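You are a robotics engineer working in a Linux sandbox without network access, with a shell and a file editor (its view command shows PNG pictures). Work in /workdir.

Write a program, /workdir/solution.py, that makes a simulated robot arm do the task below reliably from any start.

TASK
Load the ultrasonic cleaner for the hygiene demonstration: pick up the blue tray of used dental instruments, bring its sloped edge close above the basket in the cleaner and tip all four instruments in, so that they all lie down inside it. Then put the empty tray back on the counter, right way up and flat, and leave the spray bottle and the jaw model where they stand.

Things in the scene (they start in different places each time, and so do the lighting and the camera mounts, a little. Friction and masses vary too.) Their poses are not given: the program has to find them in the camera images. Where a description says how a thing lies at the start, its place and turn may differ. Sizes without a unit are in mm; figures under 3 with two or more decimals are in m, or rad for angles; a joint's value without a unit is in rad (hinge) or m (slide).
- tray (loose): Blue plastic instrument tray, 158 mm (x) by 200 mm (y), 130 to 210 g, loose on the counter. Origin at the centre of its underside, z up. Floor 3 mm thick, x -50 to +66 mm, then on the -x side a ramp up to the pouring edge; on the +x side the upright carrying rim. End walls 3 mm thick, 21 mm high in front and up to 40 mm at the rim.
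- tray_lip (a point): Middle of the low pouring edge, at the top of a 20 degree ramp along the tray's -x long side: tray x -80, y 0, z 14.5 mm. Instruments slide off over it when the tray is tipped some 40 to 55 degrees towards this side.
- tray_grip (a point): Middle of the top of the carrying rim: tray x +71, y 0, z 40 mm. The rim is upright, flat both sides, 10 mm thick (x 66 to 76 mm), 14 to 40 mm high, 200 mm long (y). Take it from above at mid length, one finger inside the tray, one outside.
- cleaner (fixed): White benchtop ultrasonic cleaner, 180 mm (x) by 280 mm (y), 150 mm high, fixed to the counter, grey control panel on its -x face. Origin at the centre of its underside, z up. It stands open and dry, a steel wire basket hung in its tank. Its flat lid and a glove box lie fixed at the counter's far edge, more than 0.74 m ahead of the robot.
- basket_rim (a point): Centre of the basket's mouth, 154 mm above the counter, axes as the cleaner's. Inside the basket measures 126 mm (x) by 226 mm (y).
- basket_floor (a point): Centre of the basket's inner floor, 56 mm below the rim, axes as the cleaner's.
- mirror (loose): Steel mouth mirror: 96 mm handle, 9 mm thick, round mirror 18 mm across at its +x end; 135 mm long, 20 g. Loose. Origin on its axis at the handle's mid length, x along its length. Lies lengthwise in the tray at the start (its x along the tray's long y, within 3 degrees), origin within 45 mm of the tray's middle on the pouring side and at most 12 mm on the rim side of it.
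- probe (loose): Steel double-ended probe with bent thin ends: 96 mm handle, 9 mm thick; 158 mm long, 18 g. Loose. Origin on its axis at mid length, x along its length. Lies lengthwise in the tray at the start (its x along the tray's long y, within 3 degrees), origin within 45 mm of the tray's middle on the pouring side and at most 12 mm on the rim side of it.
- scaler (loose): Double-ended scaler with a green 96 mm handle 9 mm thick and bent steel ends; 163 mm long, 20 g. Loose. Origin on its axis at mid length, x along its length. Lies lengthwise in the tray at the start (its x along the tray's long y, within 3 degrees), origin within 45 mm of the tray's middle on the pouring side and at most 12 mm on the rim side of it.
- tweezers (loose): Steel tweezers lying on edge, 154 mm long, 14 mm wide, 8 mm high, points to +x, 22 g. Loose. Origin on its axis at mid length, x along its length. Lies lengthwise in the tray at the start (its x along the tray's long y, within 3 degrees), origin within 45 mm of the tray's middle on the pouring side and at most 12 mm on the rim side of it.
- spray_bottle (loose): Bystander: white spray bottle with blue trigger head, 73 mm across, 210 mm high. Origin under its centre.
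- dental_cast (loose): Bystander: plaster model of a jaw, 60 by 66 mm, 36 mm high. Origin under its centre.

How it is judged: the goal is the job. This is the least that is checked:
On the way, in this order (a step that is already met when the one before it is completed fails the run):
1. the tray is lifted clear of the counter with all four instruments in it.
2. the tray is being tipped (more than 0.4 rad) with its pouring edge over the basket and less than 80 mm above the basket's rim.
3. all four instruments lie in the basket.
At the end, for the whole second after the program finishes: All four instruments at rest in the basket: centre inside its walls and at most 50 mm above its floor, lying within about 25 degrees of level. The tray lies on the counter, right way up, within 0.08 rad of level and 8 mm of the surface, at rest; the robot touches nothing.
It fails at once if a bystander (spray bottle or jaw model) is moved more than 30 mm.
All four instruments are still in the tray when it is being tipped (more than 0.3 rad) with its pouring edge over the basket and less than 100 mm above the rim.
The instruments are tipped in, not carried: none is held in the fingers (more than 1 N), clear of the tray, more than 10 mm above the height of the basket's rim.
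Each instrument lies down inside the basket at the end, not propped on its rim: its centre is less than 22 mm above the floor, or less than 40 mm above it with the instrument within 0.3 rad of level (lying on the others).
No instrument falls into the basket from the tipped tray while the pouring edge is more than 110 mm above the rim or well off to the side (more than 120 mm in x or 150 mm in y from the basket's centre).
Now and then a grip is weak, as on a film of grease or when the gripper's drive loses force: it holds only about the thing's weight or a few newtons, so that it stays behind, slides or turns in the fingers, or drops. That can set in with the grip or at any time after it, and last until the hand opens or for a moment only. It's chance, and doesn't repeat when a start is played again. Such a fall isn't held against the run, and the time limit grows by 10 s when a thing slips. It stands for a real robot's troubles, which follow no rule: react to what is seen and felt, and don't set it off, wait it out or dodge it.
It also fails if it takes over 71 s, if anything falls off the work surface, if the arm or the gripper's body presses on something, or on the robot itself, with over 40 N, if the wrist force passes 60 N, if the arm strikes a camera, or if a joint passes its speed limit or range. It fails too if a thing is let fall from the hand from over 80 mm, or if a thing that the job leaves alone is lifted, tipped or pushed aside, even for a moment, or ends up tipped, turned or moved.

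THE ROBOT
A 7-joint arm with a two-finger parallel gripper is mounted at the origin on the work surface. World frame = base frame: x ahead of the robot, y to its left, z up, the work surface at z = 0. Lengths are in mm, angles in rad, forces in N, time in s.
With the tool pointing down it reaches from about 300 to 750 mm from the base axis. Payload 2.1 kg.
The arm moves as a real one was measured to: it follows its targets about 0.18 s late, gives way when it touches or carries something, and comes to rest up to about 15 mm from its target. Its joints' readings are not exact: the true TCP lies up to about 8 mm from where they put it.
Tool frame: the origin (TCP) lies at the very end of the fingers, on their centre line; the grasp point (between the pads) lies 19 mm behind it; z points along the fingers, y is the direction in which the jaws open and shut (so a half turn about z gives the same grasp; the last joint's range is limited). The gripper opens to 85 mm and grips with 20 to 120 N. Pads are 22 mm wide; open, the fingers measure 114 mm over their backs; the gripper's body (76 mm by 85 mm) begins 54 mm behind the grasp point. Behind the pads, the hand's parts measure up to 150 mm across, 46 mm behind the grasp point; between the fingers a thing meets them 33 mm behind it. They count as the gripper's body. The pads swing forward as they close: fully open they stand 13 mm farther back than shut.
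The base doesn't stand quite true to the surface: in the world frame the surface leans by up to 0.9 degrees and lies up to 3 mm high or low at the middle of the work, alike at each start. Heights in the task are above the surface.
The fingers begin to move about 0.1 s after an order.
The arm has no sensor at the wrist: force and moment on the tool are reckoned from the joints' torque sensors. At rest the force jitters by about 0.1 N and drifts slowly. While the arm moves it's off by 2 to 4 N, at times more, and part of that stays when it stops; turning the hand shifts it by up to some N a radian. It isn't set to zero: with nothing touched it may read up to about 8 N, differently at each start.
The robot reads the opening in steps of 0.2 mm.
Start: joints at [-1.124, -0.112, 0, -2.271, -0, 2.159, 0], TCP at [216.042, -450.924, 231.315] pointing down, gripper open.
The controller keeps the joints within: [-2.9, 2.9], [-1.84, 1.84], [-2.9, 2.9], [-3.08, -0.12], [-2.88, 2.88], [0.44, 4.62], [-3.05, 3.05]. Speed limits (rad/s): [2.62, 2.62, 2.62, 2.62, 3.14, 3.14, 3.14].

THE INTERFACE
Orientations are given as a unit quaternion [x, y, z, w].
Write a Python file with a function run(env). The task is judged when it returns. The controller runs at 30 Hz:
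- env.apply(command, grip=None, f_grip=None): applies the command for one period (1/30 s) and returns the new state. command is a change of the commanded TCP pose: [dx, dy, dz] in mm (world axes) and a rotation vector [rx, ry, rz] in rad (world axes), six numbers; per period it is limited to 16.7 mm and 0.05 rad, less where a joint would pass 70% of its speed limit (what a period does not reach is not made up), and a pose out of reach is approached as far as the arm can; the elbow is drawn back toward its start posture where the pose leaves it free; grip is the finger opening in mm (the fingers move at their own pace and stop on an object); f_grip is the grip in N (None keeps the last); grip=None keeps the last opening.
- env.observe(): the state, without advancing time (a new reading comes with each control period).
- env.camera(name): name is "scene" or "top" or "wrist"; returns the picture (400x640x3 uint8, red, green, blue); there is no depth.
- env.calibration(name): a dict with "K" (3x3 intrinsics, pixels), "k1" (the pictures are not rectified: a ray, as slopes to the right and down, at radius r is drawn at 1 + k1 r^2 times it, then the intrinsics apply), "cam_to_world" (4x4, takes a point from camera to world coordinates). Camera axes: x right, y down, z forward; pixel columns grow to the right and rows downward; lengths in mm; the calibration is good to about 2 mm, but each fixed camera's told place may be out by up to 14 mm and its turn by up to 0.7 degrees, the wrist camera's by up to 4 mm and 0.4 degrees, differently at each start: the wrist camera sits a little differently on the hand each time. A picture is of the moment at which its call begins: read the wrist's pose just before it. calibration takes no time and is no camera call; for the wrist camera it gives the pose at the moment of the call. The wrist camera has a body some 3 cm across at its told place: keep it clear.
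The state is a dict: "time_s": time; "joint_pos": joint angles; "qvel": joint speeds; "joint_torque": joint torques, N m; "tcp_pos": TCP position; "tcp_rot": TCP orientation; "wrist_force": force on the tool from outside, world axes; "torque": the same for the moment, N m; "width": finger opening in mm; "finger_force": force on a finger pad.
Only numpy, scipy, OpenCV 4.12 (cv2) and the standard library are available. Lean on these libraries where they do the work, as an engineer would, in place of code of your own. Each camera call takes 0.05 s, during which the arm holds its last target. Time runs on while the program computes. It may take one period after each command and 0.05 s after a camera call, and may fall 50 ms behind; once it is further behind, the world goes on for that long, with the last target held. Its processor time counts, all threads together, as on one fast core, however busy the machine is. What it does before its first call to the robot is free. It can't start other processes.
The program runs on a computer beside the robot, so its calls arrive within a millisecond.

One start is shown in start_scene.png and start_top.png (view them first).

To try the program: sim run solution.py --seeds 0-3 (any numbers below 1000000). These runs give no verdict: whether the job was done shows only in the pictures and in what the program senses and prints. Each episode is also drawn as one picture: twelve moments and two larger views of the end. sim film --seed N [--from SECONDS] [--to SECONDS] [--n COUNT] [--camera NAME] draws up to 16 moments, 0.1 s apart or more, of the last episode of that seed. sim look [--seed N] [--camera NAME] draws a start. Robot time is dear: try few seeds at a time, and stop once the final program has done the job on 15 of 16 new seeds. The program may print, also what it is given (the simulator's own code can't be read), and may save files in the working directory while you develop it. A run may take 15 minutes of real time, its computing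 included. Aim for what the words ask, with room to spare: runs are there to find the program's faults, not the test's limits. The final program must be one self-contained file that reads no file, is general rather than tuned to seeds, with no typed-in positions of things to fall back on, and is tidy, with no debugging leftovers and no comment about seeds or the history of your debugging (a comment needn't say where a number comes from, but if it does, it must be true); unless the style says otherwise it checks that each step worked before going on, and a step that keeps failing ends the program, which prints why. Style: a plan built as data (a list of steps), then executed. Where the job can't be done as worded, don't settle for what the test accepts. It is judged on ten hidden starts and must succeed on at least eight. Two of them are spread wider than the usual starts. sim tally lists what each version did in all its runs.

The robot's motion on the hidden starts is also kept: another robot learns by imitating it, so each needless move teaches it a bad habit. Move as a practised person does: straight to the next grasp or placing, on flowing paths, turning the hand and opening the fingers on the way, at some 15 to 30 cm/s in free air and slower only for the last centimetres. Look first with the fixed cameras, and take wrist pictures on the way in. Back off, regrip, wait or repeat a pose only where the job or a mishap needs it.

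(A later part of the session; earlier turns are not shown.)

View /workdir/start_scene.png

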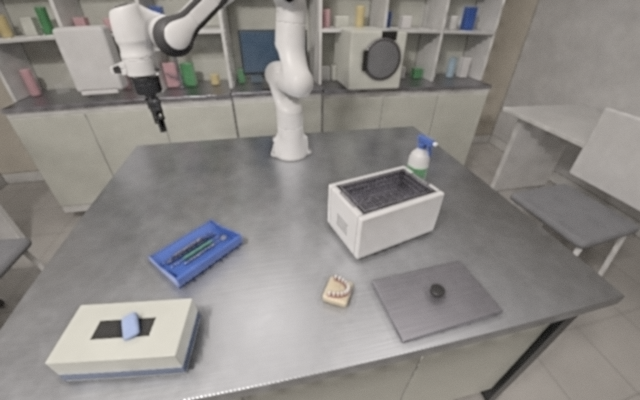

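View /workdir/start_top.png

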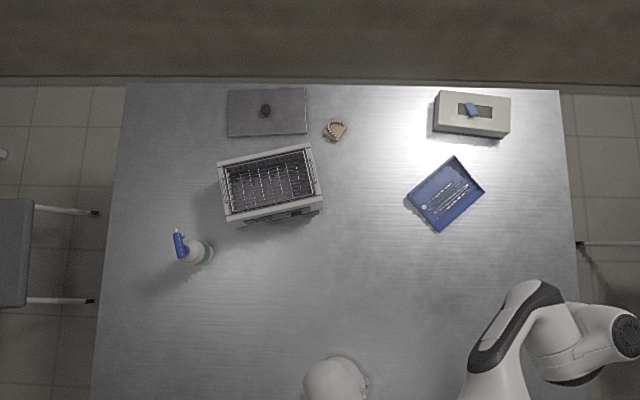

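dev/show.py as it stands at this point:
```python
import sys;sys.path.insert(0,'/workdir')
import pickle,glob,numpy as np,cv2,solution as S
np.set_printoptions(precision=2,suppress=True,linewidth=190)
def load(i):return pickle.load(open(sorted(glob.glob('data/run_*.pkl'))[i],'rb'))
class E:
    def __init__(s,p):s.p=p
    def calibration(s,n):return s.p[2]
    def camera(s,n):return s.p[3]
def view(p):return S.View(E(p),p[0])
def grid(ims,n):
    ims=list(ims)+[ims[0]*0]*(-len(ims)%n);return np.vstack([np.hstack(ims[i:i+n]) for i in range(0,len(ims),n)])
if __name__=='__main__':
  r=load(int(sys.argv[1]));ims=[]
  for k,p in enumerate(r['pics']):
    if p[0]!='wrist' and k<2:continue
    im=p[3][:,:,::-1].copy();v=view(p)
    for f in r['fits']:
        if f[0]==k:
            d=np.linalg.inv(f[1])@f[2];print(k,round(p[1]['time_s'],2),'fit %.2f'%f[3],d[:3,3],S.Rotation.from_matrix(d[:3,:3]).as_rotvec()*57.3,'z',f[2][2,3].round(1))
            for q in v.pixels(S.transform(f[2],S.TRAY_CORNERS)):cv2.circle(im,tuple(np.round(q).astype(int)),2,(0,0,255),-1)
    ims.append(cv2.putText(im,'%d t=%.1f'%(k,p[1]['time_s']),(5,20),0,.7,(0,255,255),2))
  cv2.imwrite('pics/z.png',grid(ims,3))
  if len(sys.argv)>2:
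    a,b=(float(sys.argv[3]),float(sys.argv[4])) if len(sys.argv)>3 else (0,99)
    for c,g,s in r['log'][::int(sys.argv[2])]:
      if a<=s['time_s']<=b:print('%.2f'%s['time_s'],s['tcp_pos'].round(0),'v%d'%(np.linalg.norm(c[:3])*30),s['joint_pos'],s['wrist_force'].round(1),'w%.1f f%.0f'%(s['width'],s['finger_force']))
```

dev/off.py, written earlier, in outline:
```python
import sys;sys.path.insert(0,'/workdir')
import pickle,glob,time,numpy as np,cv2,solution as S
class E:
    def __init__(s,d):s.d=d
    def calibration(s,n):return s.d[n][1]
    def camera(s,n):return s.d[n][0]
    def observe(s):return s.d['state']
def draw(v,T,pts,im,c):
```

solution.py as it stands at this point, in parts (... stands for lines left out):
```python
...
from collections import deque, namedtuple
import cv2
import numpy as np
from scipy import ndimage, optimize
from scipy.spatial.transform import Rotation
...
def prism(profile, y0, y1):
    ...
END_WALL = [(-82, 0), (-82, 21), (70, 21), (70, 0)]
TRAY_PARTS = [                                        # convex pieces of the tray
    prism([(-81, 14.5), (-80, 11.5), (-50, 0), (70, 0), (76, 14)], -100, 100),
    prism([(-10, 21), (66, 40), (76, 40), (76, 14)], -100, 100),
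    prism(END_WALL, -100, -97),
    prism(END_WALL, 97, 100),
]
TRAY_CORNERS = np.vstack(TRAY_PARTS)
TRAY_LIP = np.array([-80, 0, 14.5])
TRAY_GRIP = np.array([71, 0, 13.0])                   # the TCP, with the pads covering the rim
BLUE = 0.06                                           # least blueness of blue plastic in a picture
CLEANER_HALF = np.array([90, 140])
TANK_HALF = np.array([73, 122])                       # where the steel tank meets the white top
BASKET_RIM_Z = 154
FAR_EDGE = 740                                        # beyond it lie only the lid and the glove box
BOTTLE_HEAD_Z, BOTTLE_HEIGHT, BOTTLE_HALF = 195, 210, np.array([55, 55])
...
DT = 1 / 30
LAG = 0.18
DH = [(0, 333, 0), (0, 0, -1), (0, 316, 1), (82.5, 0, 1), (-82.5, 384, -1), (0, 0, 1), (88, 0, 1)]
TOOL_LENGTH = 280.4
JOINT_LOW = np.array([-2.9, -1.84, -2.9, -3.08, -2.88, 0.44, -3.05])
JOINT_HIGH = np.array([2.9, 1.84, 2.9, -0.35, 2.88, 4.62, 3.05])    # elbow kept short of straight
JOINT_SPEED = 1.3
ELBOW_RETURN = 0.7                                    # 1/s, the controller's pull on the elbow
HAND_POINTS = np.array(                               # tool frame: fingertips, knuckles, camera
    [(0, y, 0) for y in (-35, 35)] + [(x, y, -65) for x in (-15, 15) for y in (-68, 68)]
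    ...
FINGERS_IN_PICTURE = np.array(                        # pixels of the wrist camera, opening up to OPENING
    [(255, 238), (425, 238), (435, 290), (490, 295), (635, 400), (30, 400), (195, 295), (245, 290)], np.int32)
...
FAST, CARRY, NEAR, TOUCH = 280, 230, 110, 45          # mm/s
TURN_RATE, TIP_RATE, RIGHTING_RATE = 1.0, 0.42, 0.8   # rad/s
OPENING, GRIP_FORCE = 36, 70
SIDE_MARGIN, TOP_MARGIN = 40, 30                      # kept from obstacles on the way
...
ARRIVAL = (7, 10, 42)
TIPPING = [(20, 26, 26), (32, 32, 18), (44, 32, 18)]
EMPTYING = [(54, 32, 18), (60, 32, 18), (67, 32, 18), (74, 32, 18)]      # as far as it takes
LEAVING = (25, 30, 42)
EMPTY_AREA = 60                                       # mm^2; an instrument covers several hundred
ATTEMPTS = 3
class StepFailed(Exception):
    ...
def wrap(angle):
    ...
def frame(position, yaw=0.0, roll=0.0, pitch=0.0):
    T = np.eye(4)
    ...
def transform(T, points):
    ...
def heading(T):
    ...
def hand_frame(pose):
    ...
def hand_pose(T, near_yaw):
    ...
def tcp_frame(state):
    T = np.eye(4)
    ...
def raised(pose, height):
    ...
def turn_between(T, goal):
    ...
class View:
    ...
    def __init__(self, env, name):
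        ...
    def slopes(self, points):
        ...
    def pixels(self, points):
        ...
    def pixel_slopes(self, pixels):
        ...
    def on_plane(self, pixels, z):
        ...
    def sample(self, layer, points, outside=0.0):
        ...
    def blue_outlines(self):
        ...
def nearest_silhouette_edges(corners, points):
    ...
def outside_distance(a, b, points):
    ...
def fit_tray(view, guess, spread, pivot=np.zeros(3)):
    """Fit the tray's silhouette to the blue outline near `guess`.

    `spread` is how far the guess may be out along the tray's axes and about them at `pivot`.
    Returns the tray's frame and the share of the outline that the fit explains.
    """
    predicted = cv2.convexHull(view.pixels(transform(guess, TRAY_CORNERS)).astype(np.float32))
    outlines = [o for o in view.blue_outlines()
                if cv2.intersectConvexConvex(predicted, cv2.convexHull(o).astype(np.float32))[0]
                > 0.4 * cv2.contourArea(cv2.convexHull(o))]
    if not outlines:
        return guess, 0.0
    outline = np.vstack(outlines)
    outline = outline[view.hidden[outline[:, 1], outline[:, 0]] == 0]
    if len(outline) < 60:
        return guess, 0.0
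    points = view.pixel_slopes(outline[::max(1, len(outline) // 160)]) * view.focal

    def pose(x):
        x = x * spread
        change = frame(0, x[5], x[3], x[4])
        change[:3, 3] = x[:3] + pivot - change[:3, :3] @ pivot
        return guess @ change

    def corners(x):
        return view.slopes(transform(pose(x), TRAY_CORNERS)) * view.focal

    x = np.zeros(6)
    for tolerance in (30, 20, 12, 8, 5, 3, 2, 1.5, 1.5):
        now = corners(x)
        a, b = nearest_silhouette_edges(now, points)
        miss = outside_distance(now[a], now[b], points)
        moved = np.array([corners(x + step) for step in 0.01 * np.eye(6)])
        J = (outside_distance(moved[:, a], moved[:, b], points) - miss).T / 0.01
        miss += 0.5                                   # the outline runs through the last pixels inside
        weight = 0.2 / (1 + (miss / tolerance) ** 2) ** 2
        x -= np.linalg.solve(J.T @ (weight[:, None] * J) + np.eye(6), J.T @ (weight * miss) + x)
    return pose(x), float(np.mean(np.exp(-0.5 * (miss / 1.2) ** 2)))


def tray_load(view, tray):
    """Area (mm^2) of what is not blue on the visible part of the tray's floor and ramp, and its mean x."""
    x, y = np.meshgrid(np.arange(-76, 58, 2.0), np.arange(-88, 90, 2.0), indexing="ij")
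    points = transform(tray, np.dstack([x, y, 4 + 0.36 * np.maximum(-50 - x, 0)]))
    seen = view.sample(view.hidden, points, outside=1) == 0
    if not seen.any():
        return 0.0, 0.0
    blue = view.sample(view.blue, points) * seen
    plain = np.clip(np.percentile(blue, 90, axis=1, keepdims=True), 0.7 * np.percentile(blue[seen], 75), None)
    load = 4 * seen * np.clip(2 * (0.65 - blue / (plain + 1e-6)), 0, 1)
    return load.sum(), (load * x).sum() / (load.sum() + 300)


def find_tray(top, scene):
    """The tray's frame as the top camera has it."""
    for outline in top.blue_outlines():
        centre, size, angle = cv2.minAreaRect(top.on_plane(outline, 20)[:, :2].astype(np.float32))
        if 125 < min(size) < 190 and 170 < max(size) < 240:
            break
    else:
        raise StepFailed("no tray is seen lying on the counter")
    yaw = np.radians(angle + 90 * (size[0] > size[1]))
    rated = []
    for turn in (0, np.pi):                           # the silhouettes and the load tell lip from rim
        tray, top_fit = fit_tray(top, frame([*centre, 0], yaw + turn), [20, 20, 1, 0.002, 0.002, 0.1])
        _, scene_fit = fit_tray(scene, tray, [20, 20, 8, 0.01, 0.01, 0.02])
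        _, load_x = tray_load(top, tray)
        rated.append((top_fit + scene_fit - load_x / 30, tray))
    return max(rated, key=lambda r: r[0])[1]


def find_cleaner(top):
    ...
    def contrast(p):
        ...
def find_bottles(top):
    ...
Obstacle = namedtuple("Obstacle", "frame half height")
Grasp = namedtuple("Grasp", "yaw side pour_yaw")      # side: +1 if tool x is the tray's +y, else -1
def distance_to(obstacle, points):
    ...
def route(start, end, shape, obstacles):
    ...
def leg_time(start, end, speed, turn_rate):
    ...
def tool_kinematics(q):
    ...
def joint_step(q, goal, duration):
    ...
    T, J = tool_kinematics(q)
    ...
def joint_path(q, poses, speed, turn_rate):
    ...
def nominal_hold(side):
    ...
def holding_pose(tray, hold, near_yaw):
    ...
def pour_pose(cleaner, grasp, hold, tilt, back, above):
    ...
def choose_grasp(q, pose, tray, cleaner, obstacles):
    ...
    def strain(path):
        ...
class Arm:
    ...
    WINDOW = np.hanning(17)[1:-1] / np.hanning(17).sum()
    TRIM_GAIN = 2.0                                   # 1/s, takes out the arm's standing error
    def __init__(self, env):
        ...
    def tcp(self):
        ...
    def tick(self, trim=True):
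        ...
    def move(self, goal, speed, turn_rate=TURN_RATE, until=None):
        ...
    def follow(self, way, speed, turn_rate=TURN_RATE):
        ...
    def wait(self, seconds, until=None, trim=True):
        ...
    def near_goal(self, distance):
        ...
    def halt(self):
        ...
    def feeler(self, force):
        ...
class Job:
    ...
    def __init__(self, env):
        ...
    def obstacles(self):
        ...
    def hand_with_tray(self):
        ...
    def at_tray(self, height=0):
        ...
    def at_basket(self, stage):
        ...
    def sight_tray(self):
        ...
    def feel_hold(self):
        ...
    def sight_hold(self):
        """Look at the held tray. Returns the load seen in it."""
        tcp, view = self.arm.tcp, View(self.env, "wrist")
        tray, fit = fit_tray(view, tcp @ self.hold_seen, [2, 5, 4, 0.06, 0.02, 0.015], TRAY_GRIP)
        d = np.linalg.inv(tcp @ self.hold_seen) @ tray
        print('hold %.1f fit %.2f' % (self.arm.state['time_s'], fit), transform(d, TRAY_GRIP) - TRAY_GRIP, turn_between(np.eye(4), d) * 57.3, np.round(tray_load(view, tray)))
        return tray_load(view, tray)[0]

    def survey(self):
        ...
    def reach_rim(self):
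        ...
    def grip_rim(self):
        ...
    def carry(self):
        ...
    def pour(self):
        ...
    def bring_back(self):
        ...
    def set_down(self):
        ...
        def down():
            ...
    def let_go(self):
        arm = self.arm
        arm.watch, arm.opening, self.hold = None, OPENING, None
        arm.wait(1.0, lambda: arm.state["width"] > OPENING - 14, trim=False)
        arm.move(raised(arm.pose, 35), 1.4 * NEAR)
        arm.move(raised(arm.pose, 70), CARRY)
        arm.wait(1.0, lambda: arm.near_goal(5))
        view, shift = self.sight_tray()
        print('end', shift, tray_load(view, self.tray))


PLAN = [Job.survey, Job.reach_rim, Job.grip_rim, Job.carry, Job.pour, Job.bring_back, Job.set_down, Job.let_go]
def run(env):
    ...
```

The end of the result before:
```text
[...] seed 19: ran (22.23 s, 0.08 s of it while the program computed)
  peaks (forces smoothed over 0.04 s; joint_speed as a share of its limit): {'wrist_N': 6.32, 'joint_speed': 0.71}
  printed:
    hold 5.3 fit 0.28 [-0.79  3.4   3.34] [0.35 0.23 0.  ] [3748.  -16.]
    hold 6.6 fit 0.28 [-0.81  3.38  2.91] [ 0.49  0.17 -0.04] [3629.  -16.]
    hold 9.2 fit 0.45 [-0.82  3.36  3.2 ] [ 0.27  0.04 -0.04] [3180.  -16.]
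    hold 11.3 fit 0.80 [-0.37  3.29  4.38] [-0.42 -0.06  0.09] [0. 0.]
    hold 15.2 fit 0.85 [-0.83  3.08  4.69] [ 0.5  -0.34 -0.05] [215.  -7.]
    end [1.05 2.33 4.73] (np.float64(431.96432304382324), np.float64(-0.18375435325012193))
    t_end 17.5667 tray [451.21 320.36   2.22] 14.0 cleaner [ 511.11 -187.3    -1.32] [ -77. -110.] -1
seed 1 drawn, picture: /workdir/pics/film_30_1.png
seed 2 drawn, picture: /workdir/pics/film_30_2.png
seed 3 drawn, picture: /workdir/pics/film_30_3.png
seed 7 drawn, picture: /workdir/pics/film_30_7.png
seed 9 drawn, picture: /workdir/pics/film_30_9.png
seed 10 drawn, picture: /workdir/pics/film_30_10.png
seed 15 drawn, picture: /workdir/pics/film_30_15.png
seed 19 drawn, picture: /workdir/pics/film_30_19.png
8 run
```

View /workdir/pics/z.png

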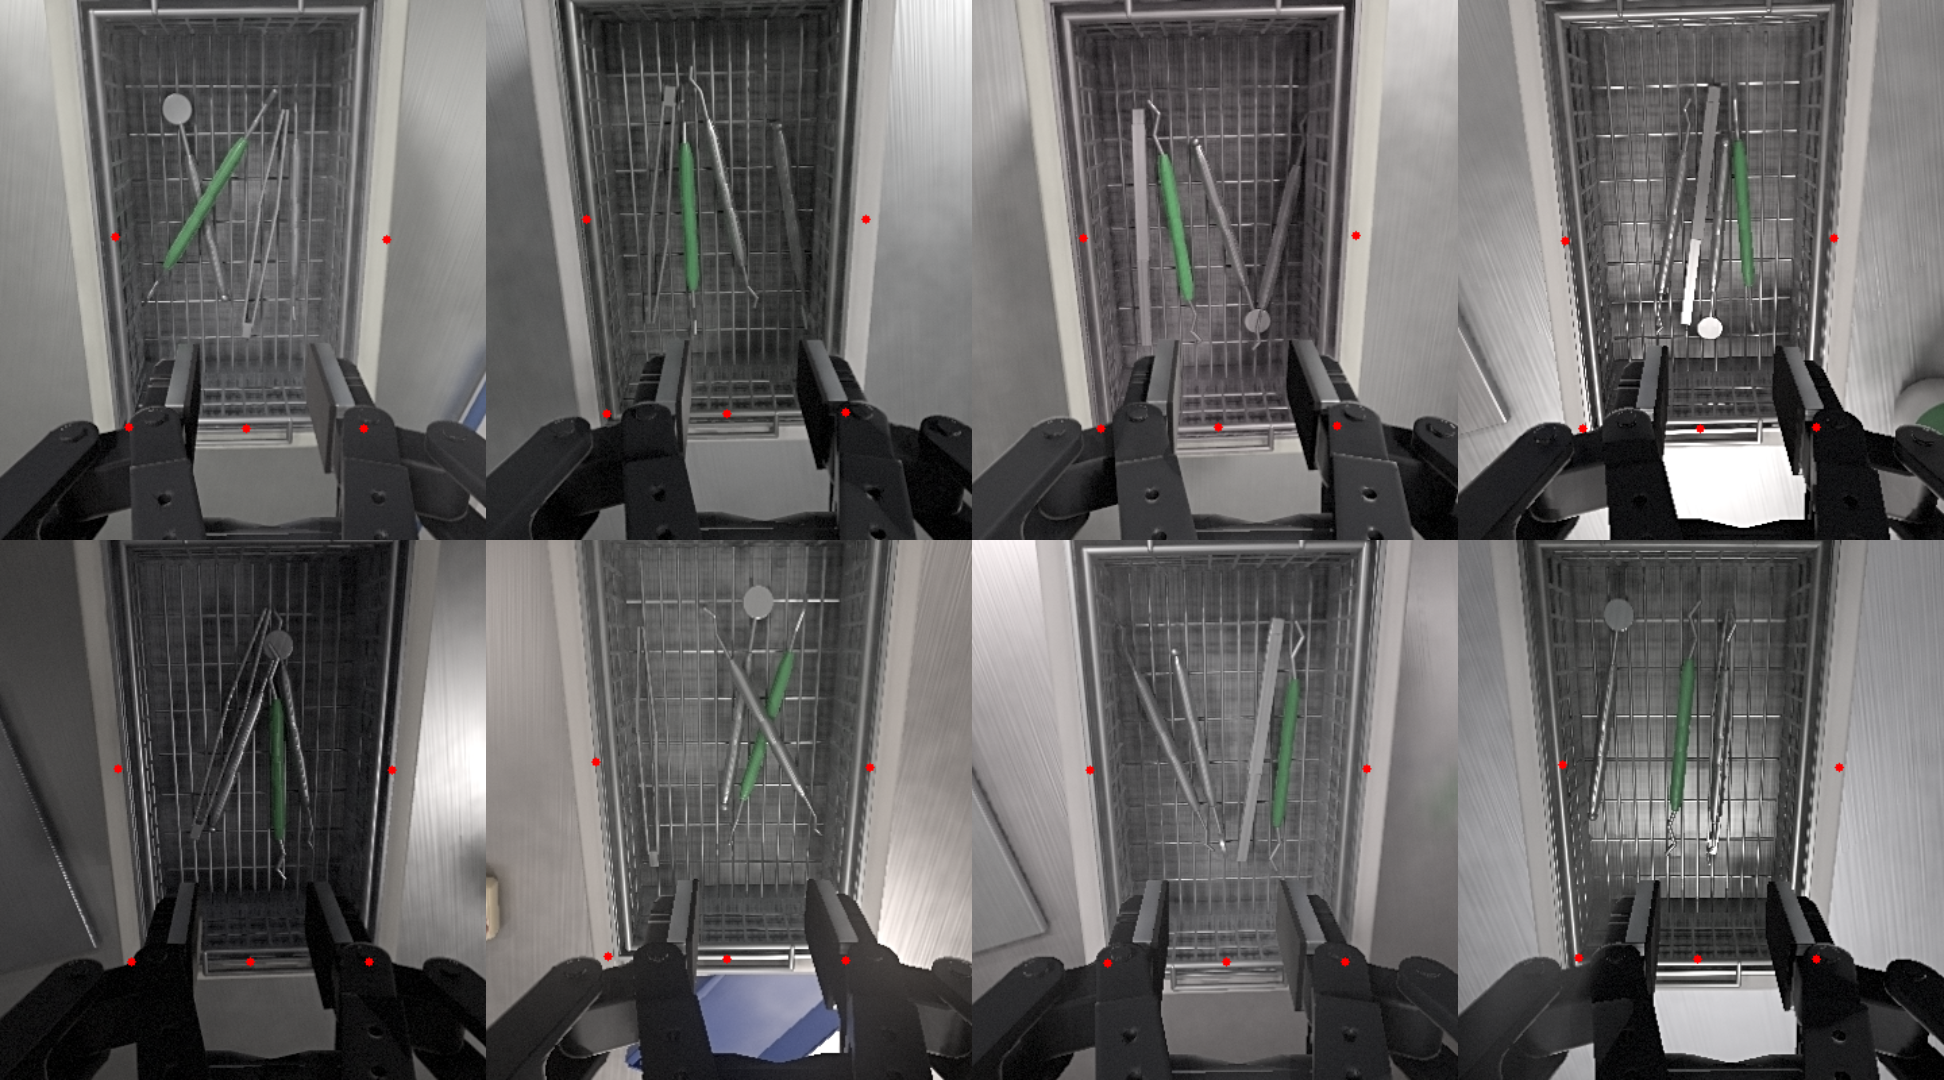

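```bash
cd /workdir; cat > dev/p6.py <<'E'
import sys;sys.path.insert(0,'dev')
from show import *
from scipy import optimize
def wristfit(v,T):
    g=cv2.GaussianBlur(np.log(cv2.cvtColor(v.image,cv2.COLOR_RGB2GRAY).astype(np.float32)+10),(0,0),1.2)
    n=np.array([(1,0,0),(-1,0,0),(0,1,0),(0,-1,0)])[:,None];al=np.r_[np.linspace(-.9,-.55,12),np.linspace(.55,.9,12)]
    e=(n+al[:,None]*n[...,[1,0,2]])*[75,125,0]+[0,0,150]
    def c(p):
        F=T@S.frame([p[0],p[1],p[3]],p[2]/100);ok=v.sample(v.hidden,S.transform(F,e),1)==0
        return -sum(((v.sample(g,S.transform(F,e+a*n))-v.sample(g,S.transform(F,e+b*n)))*ok).sum() for a,b in((2,-2),(5,-5),(9,-8)))+p[3]**2/10
    best=min(((c([x,y,a,0]),x,y,a) for x in range(-21,22,3) for y in range(-21,22,3) for a in(-2,0,2,4)))
    st=np.r_[best[1:],0.];p=optimize.minimize(c,st,method='Nelder-Mead',options=dict(initial_simplex=st+np.vstack([np.zeros(4),2*np.eye(4)]))).x
    return T@S.frame([p[0],p[1],p[3]],p[2]/100)
if __name__=='__main__':
  ims=[]
  for i in range(-8,0):
    r=load(i);C=r['job']['cleaner'];v=view(r['pics'][-1]);W=wristfit(v,C);top=view(r['pics'][0]);C0=S.find_cleaner(top)
    f=[f for f in r['fits'] if f[0] in(2,3)]
    print(i,'err',(W-C)[:3,3],'yaw',np.degrees(S.heading(W)-S.heading(C)).round(1),'shift',(C-C0)[:3,3],'trayyaw',np.degrees(S.wrap(S.heading(f[1][2])-S.heading(f[0][1]))).round(1),'c-t',(C-f[1][2])[:2,3].round(),[round(x[3],2) for x in f])
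  for i,k in((-6,4),(-6,-3),(-6,-2),(-5,4),(-4,-3),(-4,-2),(-1,4),(-1,-3),(-1,-2)):ims.append(load(i)['pics'][k][3][:,:,::-1])
  cv2.imwrite('pics/z.png',grid(ims,3))
E
python3 dev/p6.py
```

View /workdir/pics/z.png

```text
-8 err [ -7.18 -19.67  -0.42] yaw 0.9 shift [ 19.82 -24.51   3.65] trayyaw 1.4 c-t [ -26. -352.] [0.74, 0.72]
-7 err [ -7.9  -10.51   0.51] yaw 0.7 shift [8.36 0.93 3.4 ] trayyaw 1.1 c-t [  80. -490.] [0.94, 0.71]
-6 err [ -5.38 -20.9   -2.81] yaw -0.6 shift [4.53 7.83 0.21] trayyaw 1.0 c-t [ -80. -459.] [0.92, 0.62]
-5 err [ 3.55 17.37 -0.61] yaw -0.2 shift [-9.51 -5.58 -1.25] trayyaw 1.4 c-t [-24. 301.] [0.91, 0.68]
-4 err [-2.14  4.99 -0.02] yaw 1.6 shift [10.31 -6.12  3.02] trayyaw 1.7 c-t [ 21. 348.] [0.96, 0.92]
-3 err [-2.63  6.05  0.81] yaw 0.9 shift [-12.32 -10.46  -1.29] trayyaw 1.1 c-t [  62. -300.] [0.79, 0.74]
-2 err [0.23 5.5  0.04] yaw 0.6 shift [  5.73 -18.69   1.37] trayyaw 1.1 c-t [ 70. 479.] [0.92, 0.92]
-1 err [-12.28  -6.77  -0.74] yaw 1.8 shift [  0.77 -17.8   -1.32] trayyaw 0.5 c-t [  63. -508.] [0.85, 0.63]
```

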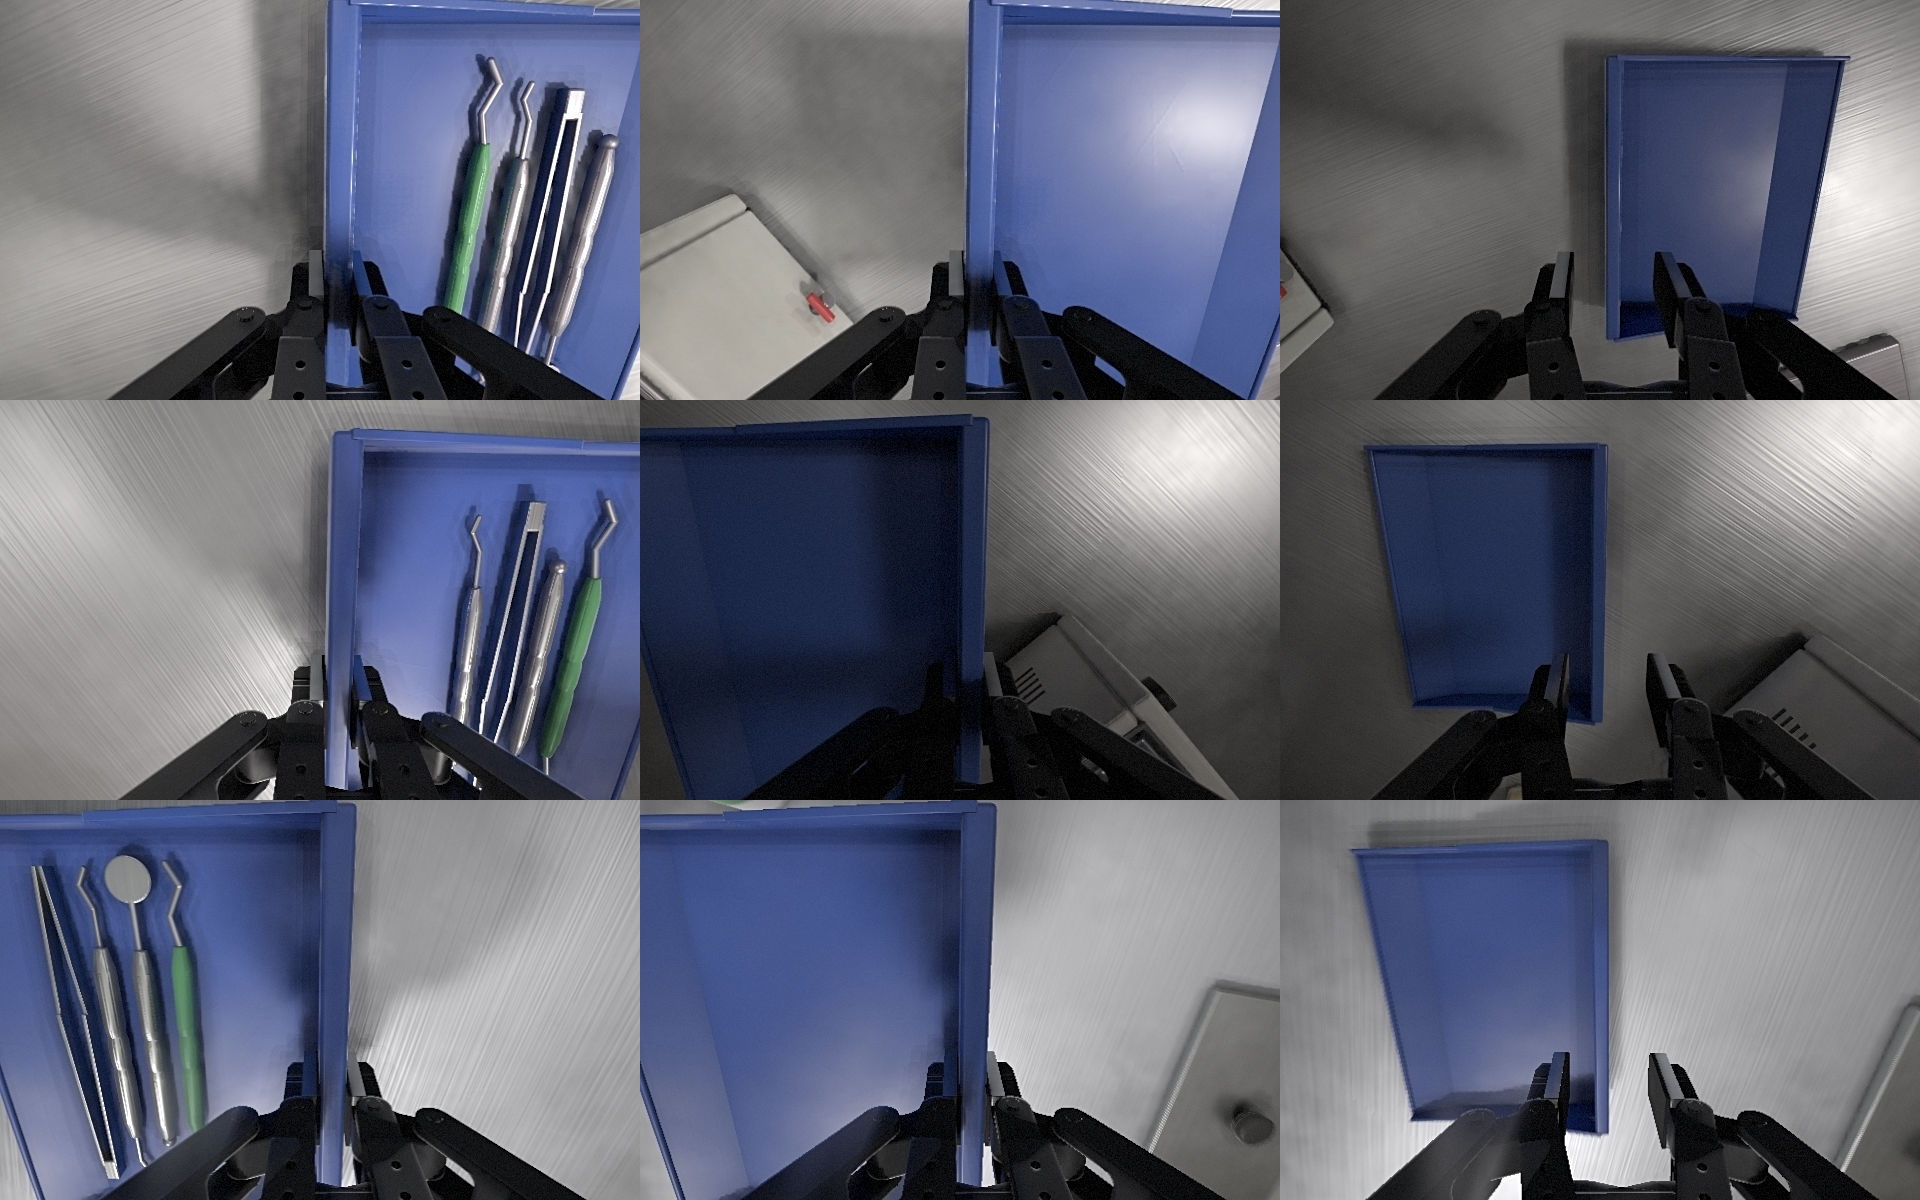

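```bash
cd /workdir; cat > dev/rb.py <<'E'
import sys;sys.path.insert(0,'dev')
from show import *
out=[]
for i in range(-int(sys.argv[1]),0):
    r=load(i);v=view(r['pics'][-1]);T=r['job']['cleaner']
    x,y=np.meshgrid(np.arange(-110,110,.5),np.arange(-160,160,.5),indexing='ij')
    im=v.sample(v.image[:,:,::-1].copy(),S.transform(T,np.dstack([x,y,x*0+150])))
    im=(255*(im/255)**.7).astype(np.uint8)
    cv2.rectangle(im,(70,70),(570,370),(0,0,255),1);out.append(im)
cv2.imwrite('pics/z.png',grid(out,3))
E
python3 dev/rb.py 8
```

View /workdir/pics/z.png

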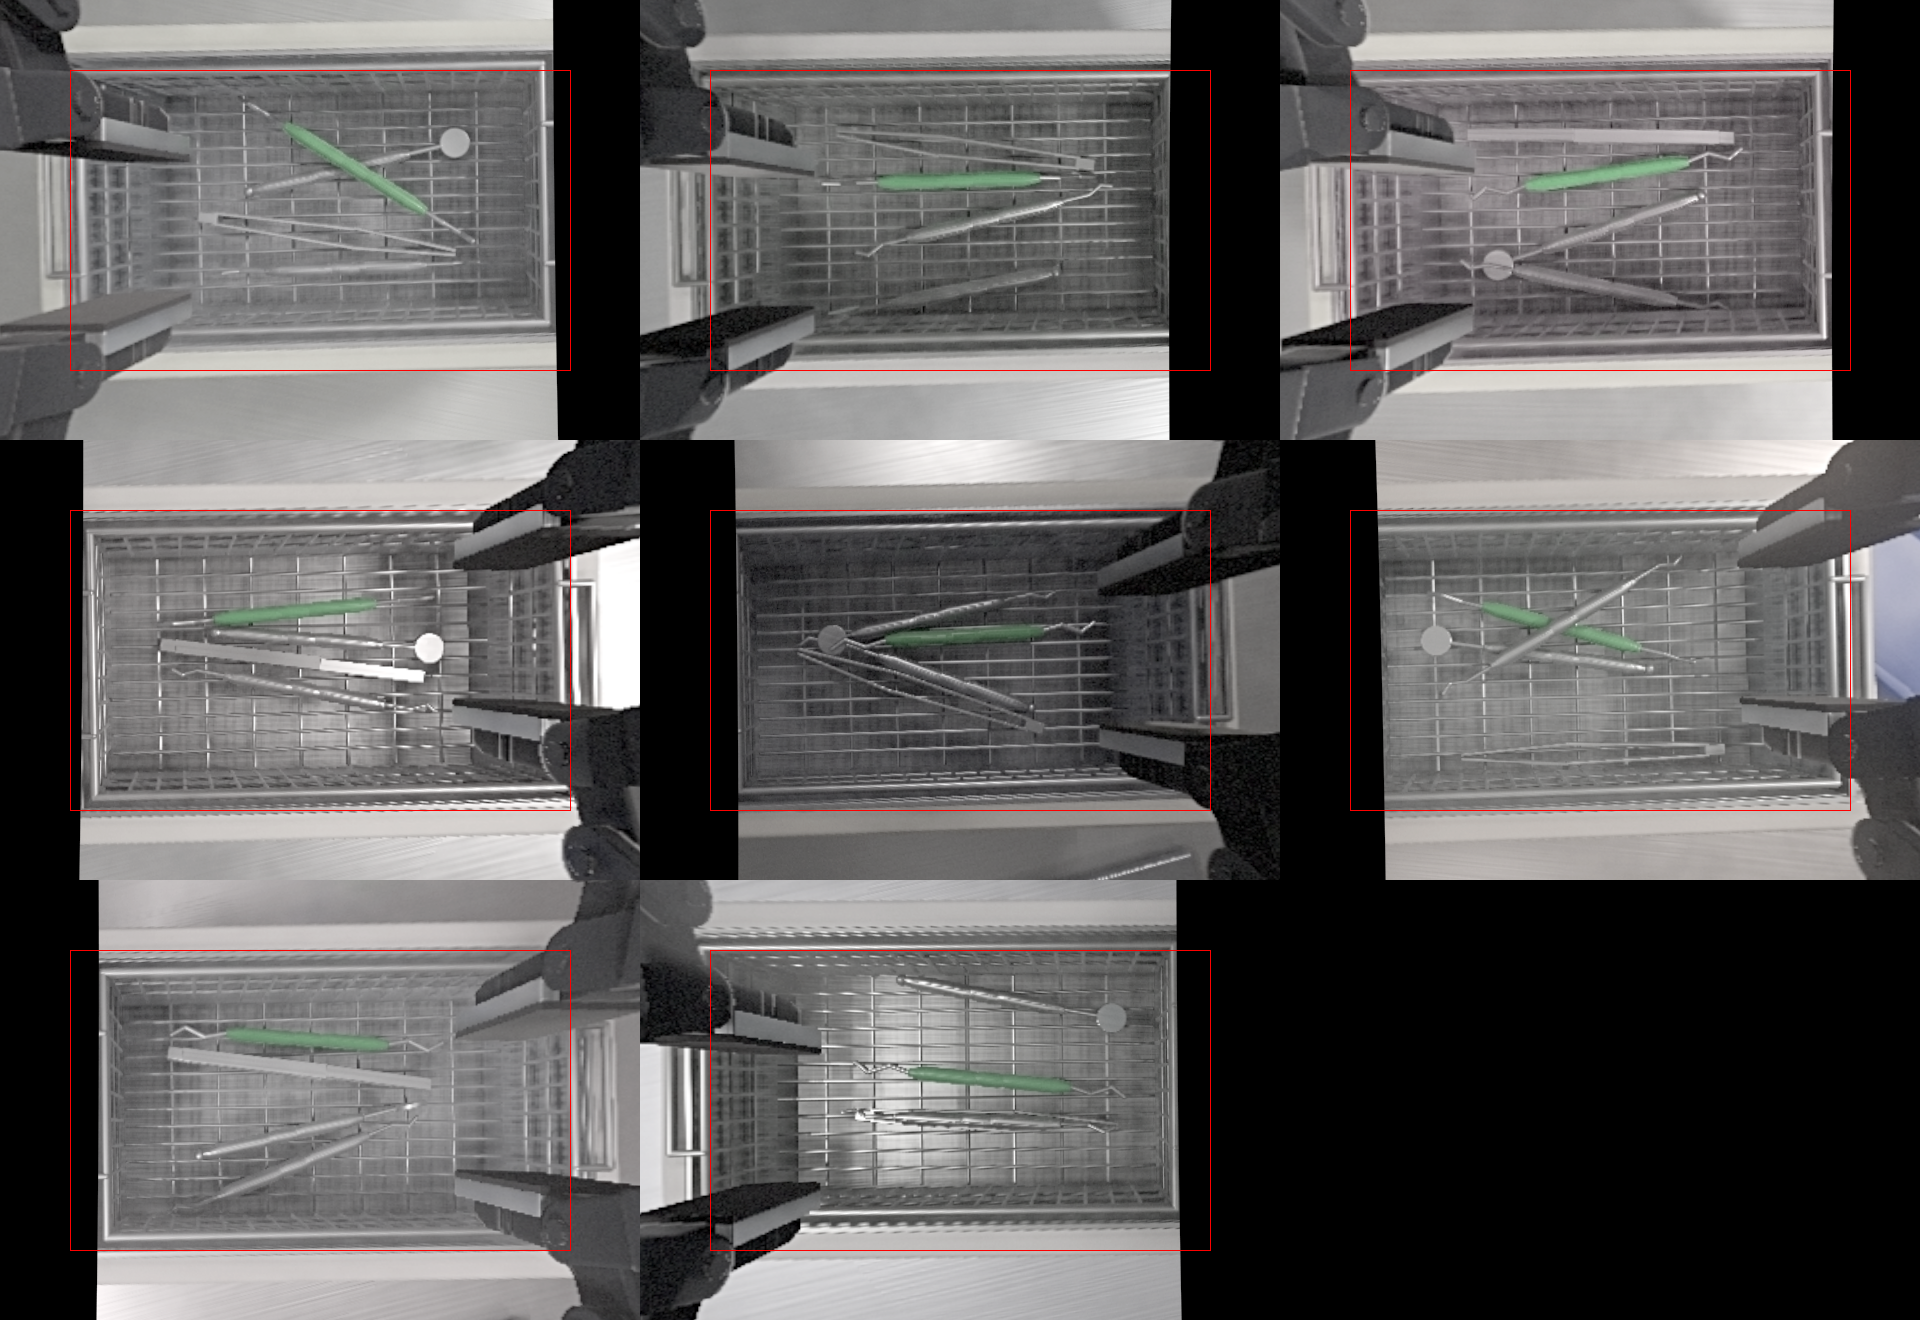

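```bash
cd /workdir; cat > dev/edlib.py <<'E'
s=open('/workdir/solution.py').read()
def between(a,b,new):
    global s
    i=s.index(a);j=s.index(b,i) if b else len(s);s=s[:i]+new+s[j:]
def rep(a,b):
    global s
    assert a in s,a
    s=s.replace(a,b)
def save():open('/workdir/solution.py','w').write(s)
E
cat > dev/ed3.py <<'E'
from edlib import *
between('def tray_load','def find_tray','''def tray_load(view, tray, width):
    """Area (mm^2) and mean x of the things up to `width` across on the visible part of the tray's floor.

    Only a narrow dip in the blueness counts, so that glare on the plastic does not.
    """
    x, y = np.meshgrid(np.arange(-77, 58, 1.0), np.arange(-88, 90, 2.0), indexing="ij")
    points = transform(tray, np.dstack([x, y, 4 + 0.36 * np.maximum(-50 - x, 0)]))
    seen = view.sample(view.hidden, points, outside=1) == 0
    if not seen.any():
        return 0.0, 0.0
    blue = np.maximum(view.sample(view.blue, points), 0) * seen
    plain = max(np.percentile(blue[seen], 75), BLUE)
    blue[0] = np.maximum(blue[0], 0.6 * plain * seen[0])      # a thing on the very lip makes a dip too
    dip = cv2.morphologyEx(blue, cv2.MORPH_BLACKHAT, np.ones((width, 1)))
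    load = 2 * seen * np.clip(4 * (dip / plain - 0.3), 0, 1)
    return load.sum(), (load * x).sum() / (load.sum() + 300)


''')
rep('tray_load(top, tray)','tray_load(top, tray, 71)')
rep('tray_load(view, tray)','tray_load(view, tray, 17)')
rep('tray_load(view, self.tray)','tray_load(view, self.tray, 17)')
between('    outline = np.vstack(outlines)','    points = view.pixel_slopes','''    outline = np.vstack(outlines)
    outline = outline[view.hidden[outline[:, 1], outline[:, 0]] == 0]
    if len(outline) < 60:
        return guess, 0.0
    hull = cv2.convexHull(outline)[:, 0]
    outline = outline[::1 + len(outline) // 500]
    depth = -outside_distance(hull, np.roll(hull, -1, axis=0), outline[:, None]).max(1)
    outline = outline[depth < 4 + 0.015 * np.ptp(hull, axis=0).max()]     # not round instruments at the edge
''')
rep('outline[::max(1, len(outline) // 160)]','outline[::1 + len(outline) // 200]')
save()
E
cd dev; python3 ed3.py; cd ..; cat > dev/p7.py <<'E'
import sys;sys.path.insert(0,'dev')
from show import *
for i in range(-8,0):
    r=load(i);side=r['job']['grasp'][1];H=S.nominal_hold(side);print('run',i);ref=None
    for k in (2,3,len(r['pics'])-2):
        v=view(r['pics'][k]);g=[f for f in r['fits'] if f[0]==k][0][1];T,f=S.fit_tray(v,g,[15,15,8,.01,.01,.05]);F=g@S.frame([-6,0,0],np.pi);f2=S.fit_tray(v,F,[15,15,8,.01,.01,.05])[1]
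        print('  lying %.2f flipped %.2f'%(f,f2),np.round(S.tray_load(v,T,17)),np.round(S.tray_load(v,T,71)))
    for k in range(4,len(r['pics'])-2):
        p=r['pics'][k];v=view(p);g=S.tcp_frame(p[1])@(H if ref is None else ref)
        T,f=S.fit_tray(v,g,[2,5,4,.06,.02,.015],S.TRAY_GRIP);d=np.linalg.inv(g)@T
        if ref is None:ref=np.linalg.inv(S.tcp_frame(p[1]))@T
        print('  held %.2f'%f,S.transform(d,S.TRAY_GRIP)-S.TRAY_GRIP,S.turn_between(np.eye(4),d)*57.3,round(np.linalg.norm(S.transform(d,S.TRAY_CORNERS)-S.TRAY_CORNERS,axis=1).max(),1),np.round(S.tray_load(v,T,17)))
r=load(0)
for k in range(4,10):
    p=r['pics'][k];v=view(p);T,f=S.fit_tray(v,S.tcp_frame(p[1])@r['job']['hold'],[2,5,4,.06,.02,.015],S.TRAY_GRIP);print(round(f,2),np.round(S.tray_load(v,T,17)))
E
python3 dev/p7.py
cat > dev/p8.py <<'E'
import sys;sys.path.insert(0,'dev')
from off import *
ol=S.tray_load;of=S.fit_tray;L=[]
def tl(*a):r=ol(*a);L.append(round(r[1]));return r
def ft(*a):r=of(*a);L.append(round(r[1],2));return r
S.tray_load=tl;S.fit_tray=ft
for k,d in enumerate(D):
    L.clear();T=S.find_tray(S.View(E(d),'top'),S.View(E(d),'scene'));print(k,round(np.degrees(S.heading(T))),L,round(L[0]+L[1]-L[2]/30-L[3]-L[4]+L[5]/30,2))
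E
python3 dev/p8.py
```

```text
run -8
  lying 0.96 flipped 0.95 [2226.  -16.] [2728.  -16.]
  lying 0.94 flipped 0.93 [2664.  -19.] [3166.  -19.]
  lying 0.89 flipped 0.73 [0. 0.] [0. 0.]
  held 0.91 [-0.82  5.17  0.35] [-0.09 -0.07  0.64] 5.6 [3028.  -19.]
  held 0.89 [ 0.11  0.14 -0.52] [-0.2   0.08  0.19] 0.9 [3033.  -19.]
  held 0.90 [-0.66 -0.85  0.77] [ 0.34 -0.52 -0.27] 1.8 [3044.  -18.]
  held 0.89 [-0.74 -0.71  0.6 ] [ 0.08 -0.44 -0.31] 1.7 [0. 0.]
  held 0.90 [-0.71 -0.77  0.15] [ 0.3  -0.42 -0.28] 1.9 [0. 0.]
run -7
  lying 0.94 flipped 0.82 [3524.  -16.] [3850.  -17.]
  lying 0.94 flipped 0.83 [3145.  -17.] [3332.  -18.]
  lying 0.93 flipped 0.76 [0. 0.] [ 1. -0.]
  held 0.82 [-0.3  -2.46  1.58] [-1.    0.11  0.11] 4.7 [2890.  -17.]
  held 0.87 [-0.37  0.16  0.02] [ 0.31 -0.33 -0.02] 1.5 [2952.  -17.]
  held 0.77 [0.11 0.47 0.69] [-0.02 -0.18 -0.27] 1.4 [2956.  -18.]
  held 0.93 [-0.11  0.29  0.13] [0.42 0.01 0.05] 1.0 [0. 0.]
  held 0.83 [-0.47  0.31  0.08] [ 0.68 -0.5   0.19] 2.5 [0. 0.]
run -6
  lying 0.92 flipped 0.75 [3370.  -12.] [5380.  -18.]
  lying 0.91 flipped 0.71 [3373.  -14.] [4951.  -19.]
  lying 0.93 flipped 0.77 [0. 0.] [647. -27.]
  held 0.87 [-1.66 -5.28  2.45] [-0.18  0.34 -0.  ] 6.7 [3089.  -19.]
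  held 0.86 [-0.15 -0.17  0.1 ] [-0.24 -0.31 -0.08] 1.1 [3146.  -19.]
  held 0.85 [-0.57  0.32  0.13] [-0.64 -0.27 -0.2 ] 2.0 [3157.  -16.]
  held 0.92 [-0.8   0.31  0.38] [-0.13 -0.65  0.05] 1.9 [0. 0.]
  held 0.91 [-0.21  0.24  1.09] [-0.23 -0.75 -0.19] 1.8 [0. 0.]
run -5
  lying 0.91 flipped 0.89 [3049.  -19.] [3479.  -18.]
  lying 0.92 flipped 0.74 [3385.  -19.] [3777.  -19.]
  lying 0.93 flipped 0.86 [0. 0.] [0. 0.]
  held 0.90 [-2.87  4.04  2.24] [-0.07 -0.01 -0.37] 6.6 [2758.  -22.]
  held 0.89 [-0.09  0.15  0.47] [ 0.37 -0.36  0.06] 1.2 [2795.  -22.]
  held 0.88 [-0.32  0.3   0.47] [ 0.16 -0.24  0.17] 1.1 [2742.  -21.]
  held 0.92 [0.19 0.39 1.14] [ 0.21 -0.07  0.11] 1.6 [0. 0.]
  held 0.90 [-0.27  0.31  0.61] [ 0.18 -0.26  0.26] 1.3 [0. 0.]
run -4
  lying 0.96 flipped 0.95 [3289.  -13.] [3613.  -14.]
  lying 0.92 flipped 0.87 [3660.  -13.] [3961.  -13.]
  lying 0.94 flipped 0.78 [0. 0.] [0. 0.]
  held 0.89 [-1.45  0.2  -1.11] [-0.17 -0.07 -0.02] 2.2 [2995.  -15.]
  held 0.89 [ 0.09  0.08 -0.71] [-0.04 -0.05  0.08] 0.9 [2980.  -15.]
  held 0.89 [ 0.   -0.09 -0.55] [-0.46 -0.34 -0.01] 2.3 [3097.  -16.]
  held 0.87 [-0.41 -0.33 -0.17] [-0.44 -0.58 -0.03] 2.5 [0. 0.]
  held 0.90 [ 0.1   0.02 -0.9 ] [-0.29 -0.2   0.23] 2.1 [0. 0.]
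run -3
  lying 0.79 flipped 0.69 [2190.  -14.] [3481.  -21.]
  lying 0.76 flipped 0.55 [1846.  -12.] [4340.  -22.]
  lying 0.85 flipped 0.79 [0. 0.] [406. -25.]
  held 0.89 [-3.62  3.09  3.38] [-0.16  0.26 -0.4 ] 7.4 [988. -19.]
  held 0.87 [-0.06  0.07 -0.63] [ 0.37 -0.69  0.38] 3.3 [935. -20.]
  held 0.89 [-0.46  0.17 -0.6 ] [-0.66 -0.4   0.34] 3.1 [2458.  -19.]
  held 0.93 [ 0.09  0.19 -0.22] [-0.32 -0.33  0.24] 1.8 [0. 0.]
  held 0.87 [-0.12  0.18 -0.87] [ 0.48 -0.74  0.48] 3.9 [0. 0.]
run -2
  lying 0.92 flipped 0.90 [3110.  -16.] [3636.  -17.]
  lying 0.92 flipped 0.71 [3193.  -17.] [3563.  -17.]
  lying 0.95 flipped 0.91 [0. 0.] [3. 1.]
  held 0.89 [1.98 1.58 1.8 ] [-0.02  0.11 -0.21] 3.8 [2647.  -22.]
  held 0.89 [ 0.19 -0.04  0.64] [-0.4  -0.06 -0.09] 1.3 [2614.  -21.]
  held 0.91 [0.17 0.15 0.87] [-0.53 -0.08 -0.01] 1.8 [2568.  -21.]
  held 0.93 [-0.14  0.37  0.41] [0.06 0.03 0.24] 0.9 [0. 0.]
  held 0.91 [0.01 0.17 0.83] [-0.52 -0.1   0.04] 1.8 [0. 0.]
run -1
  lying 0.86 flipped 0.81 [3382.  -14.] [3994.  -15.]
  lying 0.93 flipped 0.92 [3435.  -16.] [3816.  -16.]
  lying 0.92 flipped 0.76 [0. 0.] [0. 0.]
  held 0.79 [-0.78  3.32  4.17] [0.59 0.   0.01] 6.3 [2942.  -17.]
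  held 0.79 [ 0.06 -0.27  1.18] [ 0.01 -0.66 -0.03] 1.3 [3001.  -17.]
  held 0.87 [ 0.02 -0.31  1.45] [-0.13 -0.81 -0.06] 1.8 [3122.  -16.]
  held 0.79 [ 0.36 -0.2   1.14] [-1.01 -0.42 -0.01] 3.0 [0. 0.]
  held 0.86 [-0.04 -0.35  1.28] [ 0.04 -0.59 -0.08] 1.5 [0. 0.]
0.87 [3484.  -21.]
0.64 [1525.  -57.]
0.63 [326. -37.]
0.87 [ 1. -0.]
0.85 [0. 0.]
0.84 [0. 0.]
0 38 [0.88, 0.87, -22, 0.73, 0.71, 18] 1.64
1 38 [0.82, 0.94, 0, 0.6, 0.55, -5] 0.44
2 -110 [0.85, 0.74, 1, 0.93, 0.88, -14] -0.72
3 -28 [0.49, 0.76, 20, 0.69, 0.71, -25] -1.65
4 52 [0.94, 0.92, -14, 0.88, 0.55, 7] 1.13
5 49 [0.85, 0.88, -19, 0.63, 0.69, 16] 1.58
6 -153 [0.89, 0.54, -1, 0.88, 0.85, -8] -0.53
7 -99 [0.86, 0.54, -3, 0.88, 0.43, -7] -0.04
8 -156 [0.88, 0.33, 2, 0.88, 0.49, -14] -0.69
9 -34 [0.63, 0.7, 15, 0.81, 0.58, -19] -1.19
10 69 [0.78, 0.92, -11, 0.83, 0.62, 8] 0.88
11 -61 [0.88, 0.69, -3, 0.89, 0.42, -15] -0.14
12 -36 [0.89, 0.77, 10, 0.91, 0.38, -15] -0.46
13 139 [0.75, 0.58, -17, 0.86, 0.47, 13] 1.0
14 116 [0.78, 0.4, -22, 0.75, 0.28, 18] 1.48
15 -37 [0.63, 0.45, -9, 0.84, 0.29, -14] -0.22
16 74 [0.79, 0.89, -18, 0.62, 0.69, 13] 1.4
17 -130 [0.64, 0.41, 9, 0.84, 0.8, -12] -1.29
18 56 [0.91, 0.61, -13, 0.85, 0.89, -2] 0.15
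19 13 [0.91, 0.5, -5, 0.67, 0.67, 2] 0.3
```

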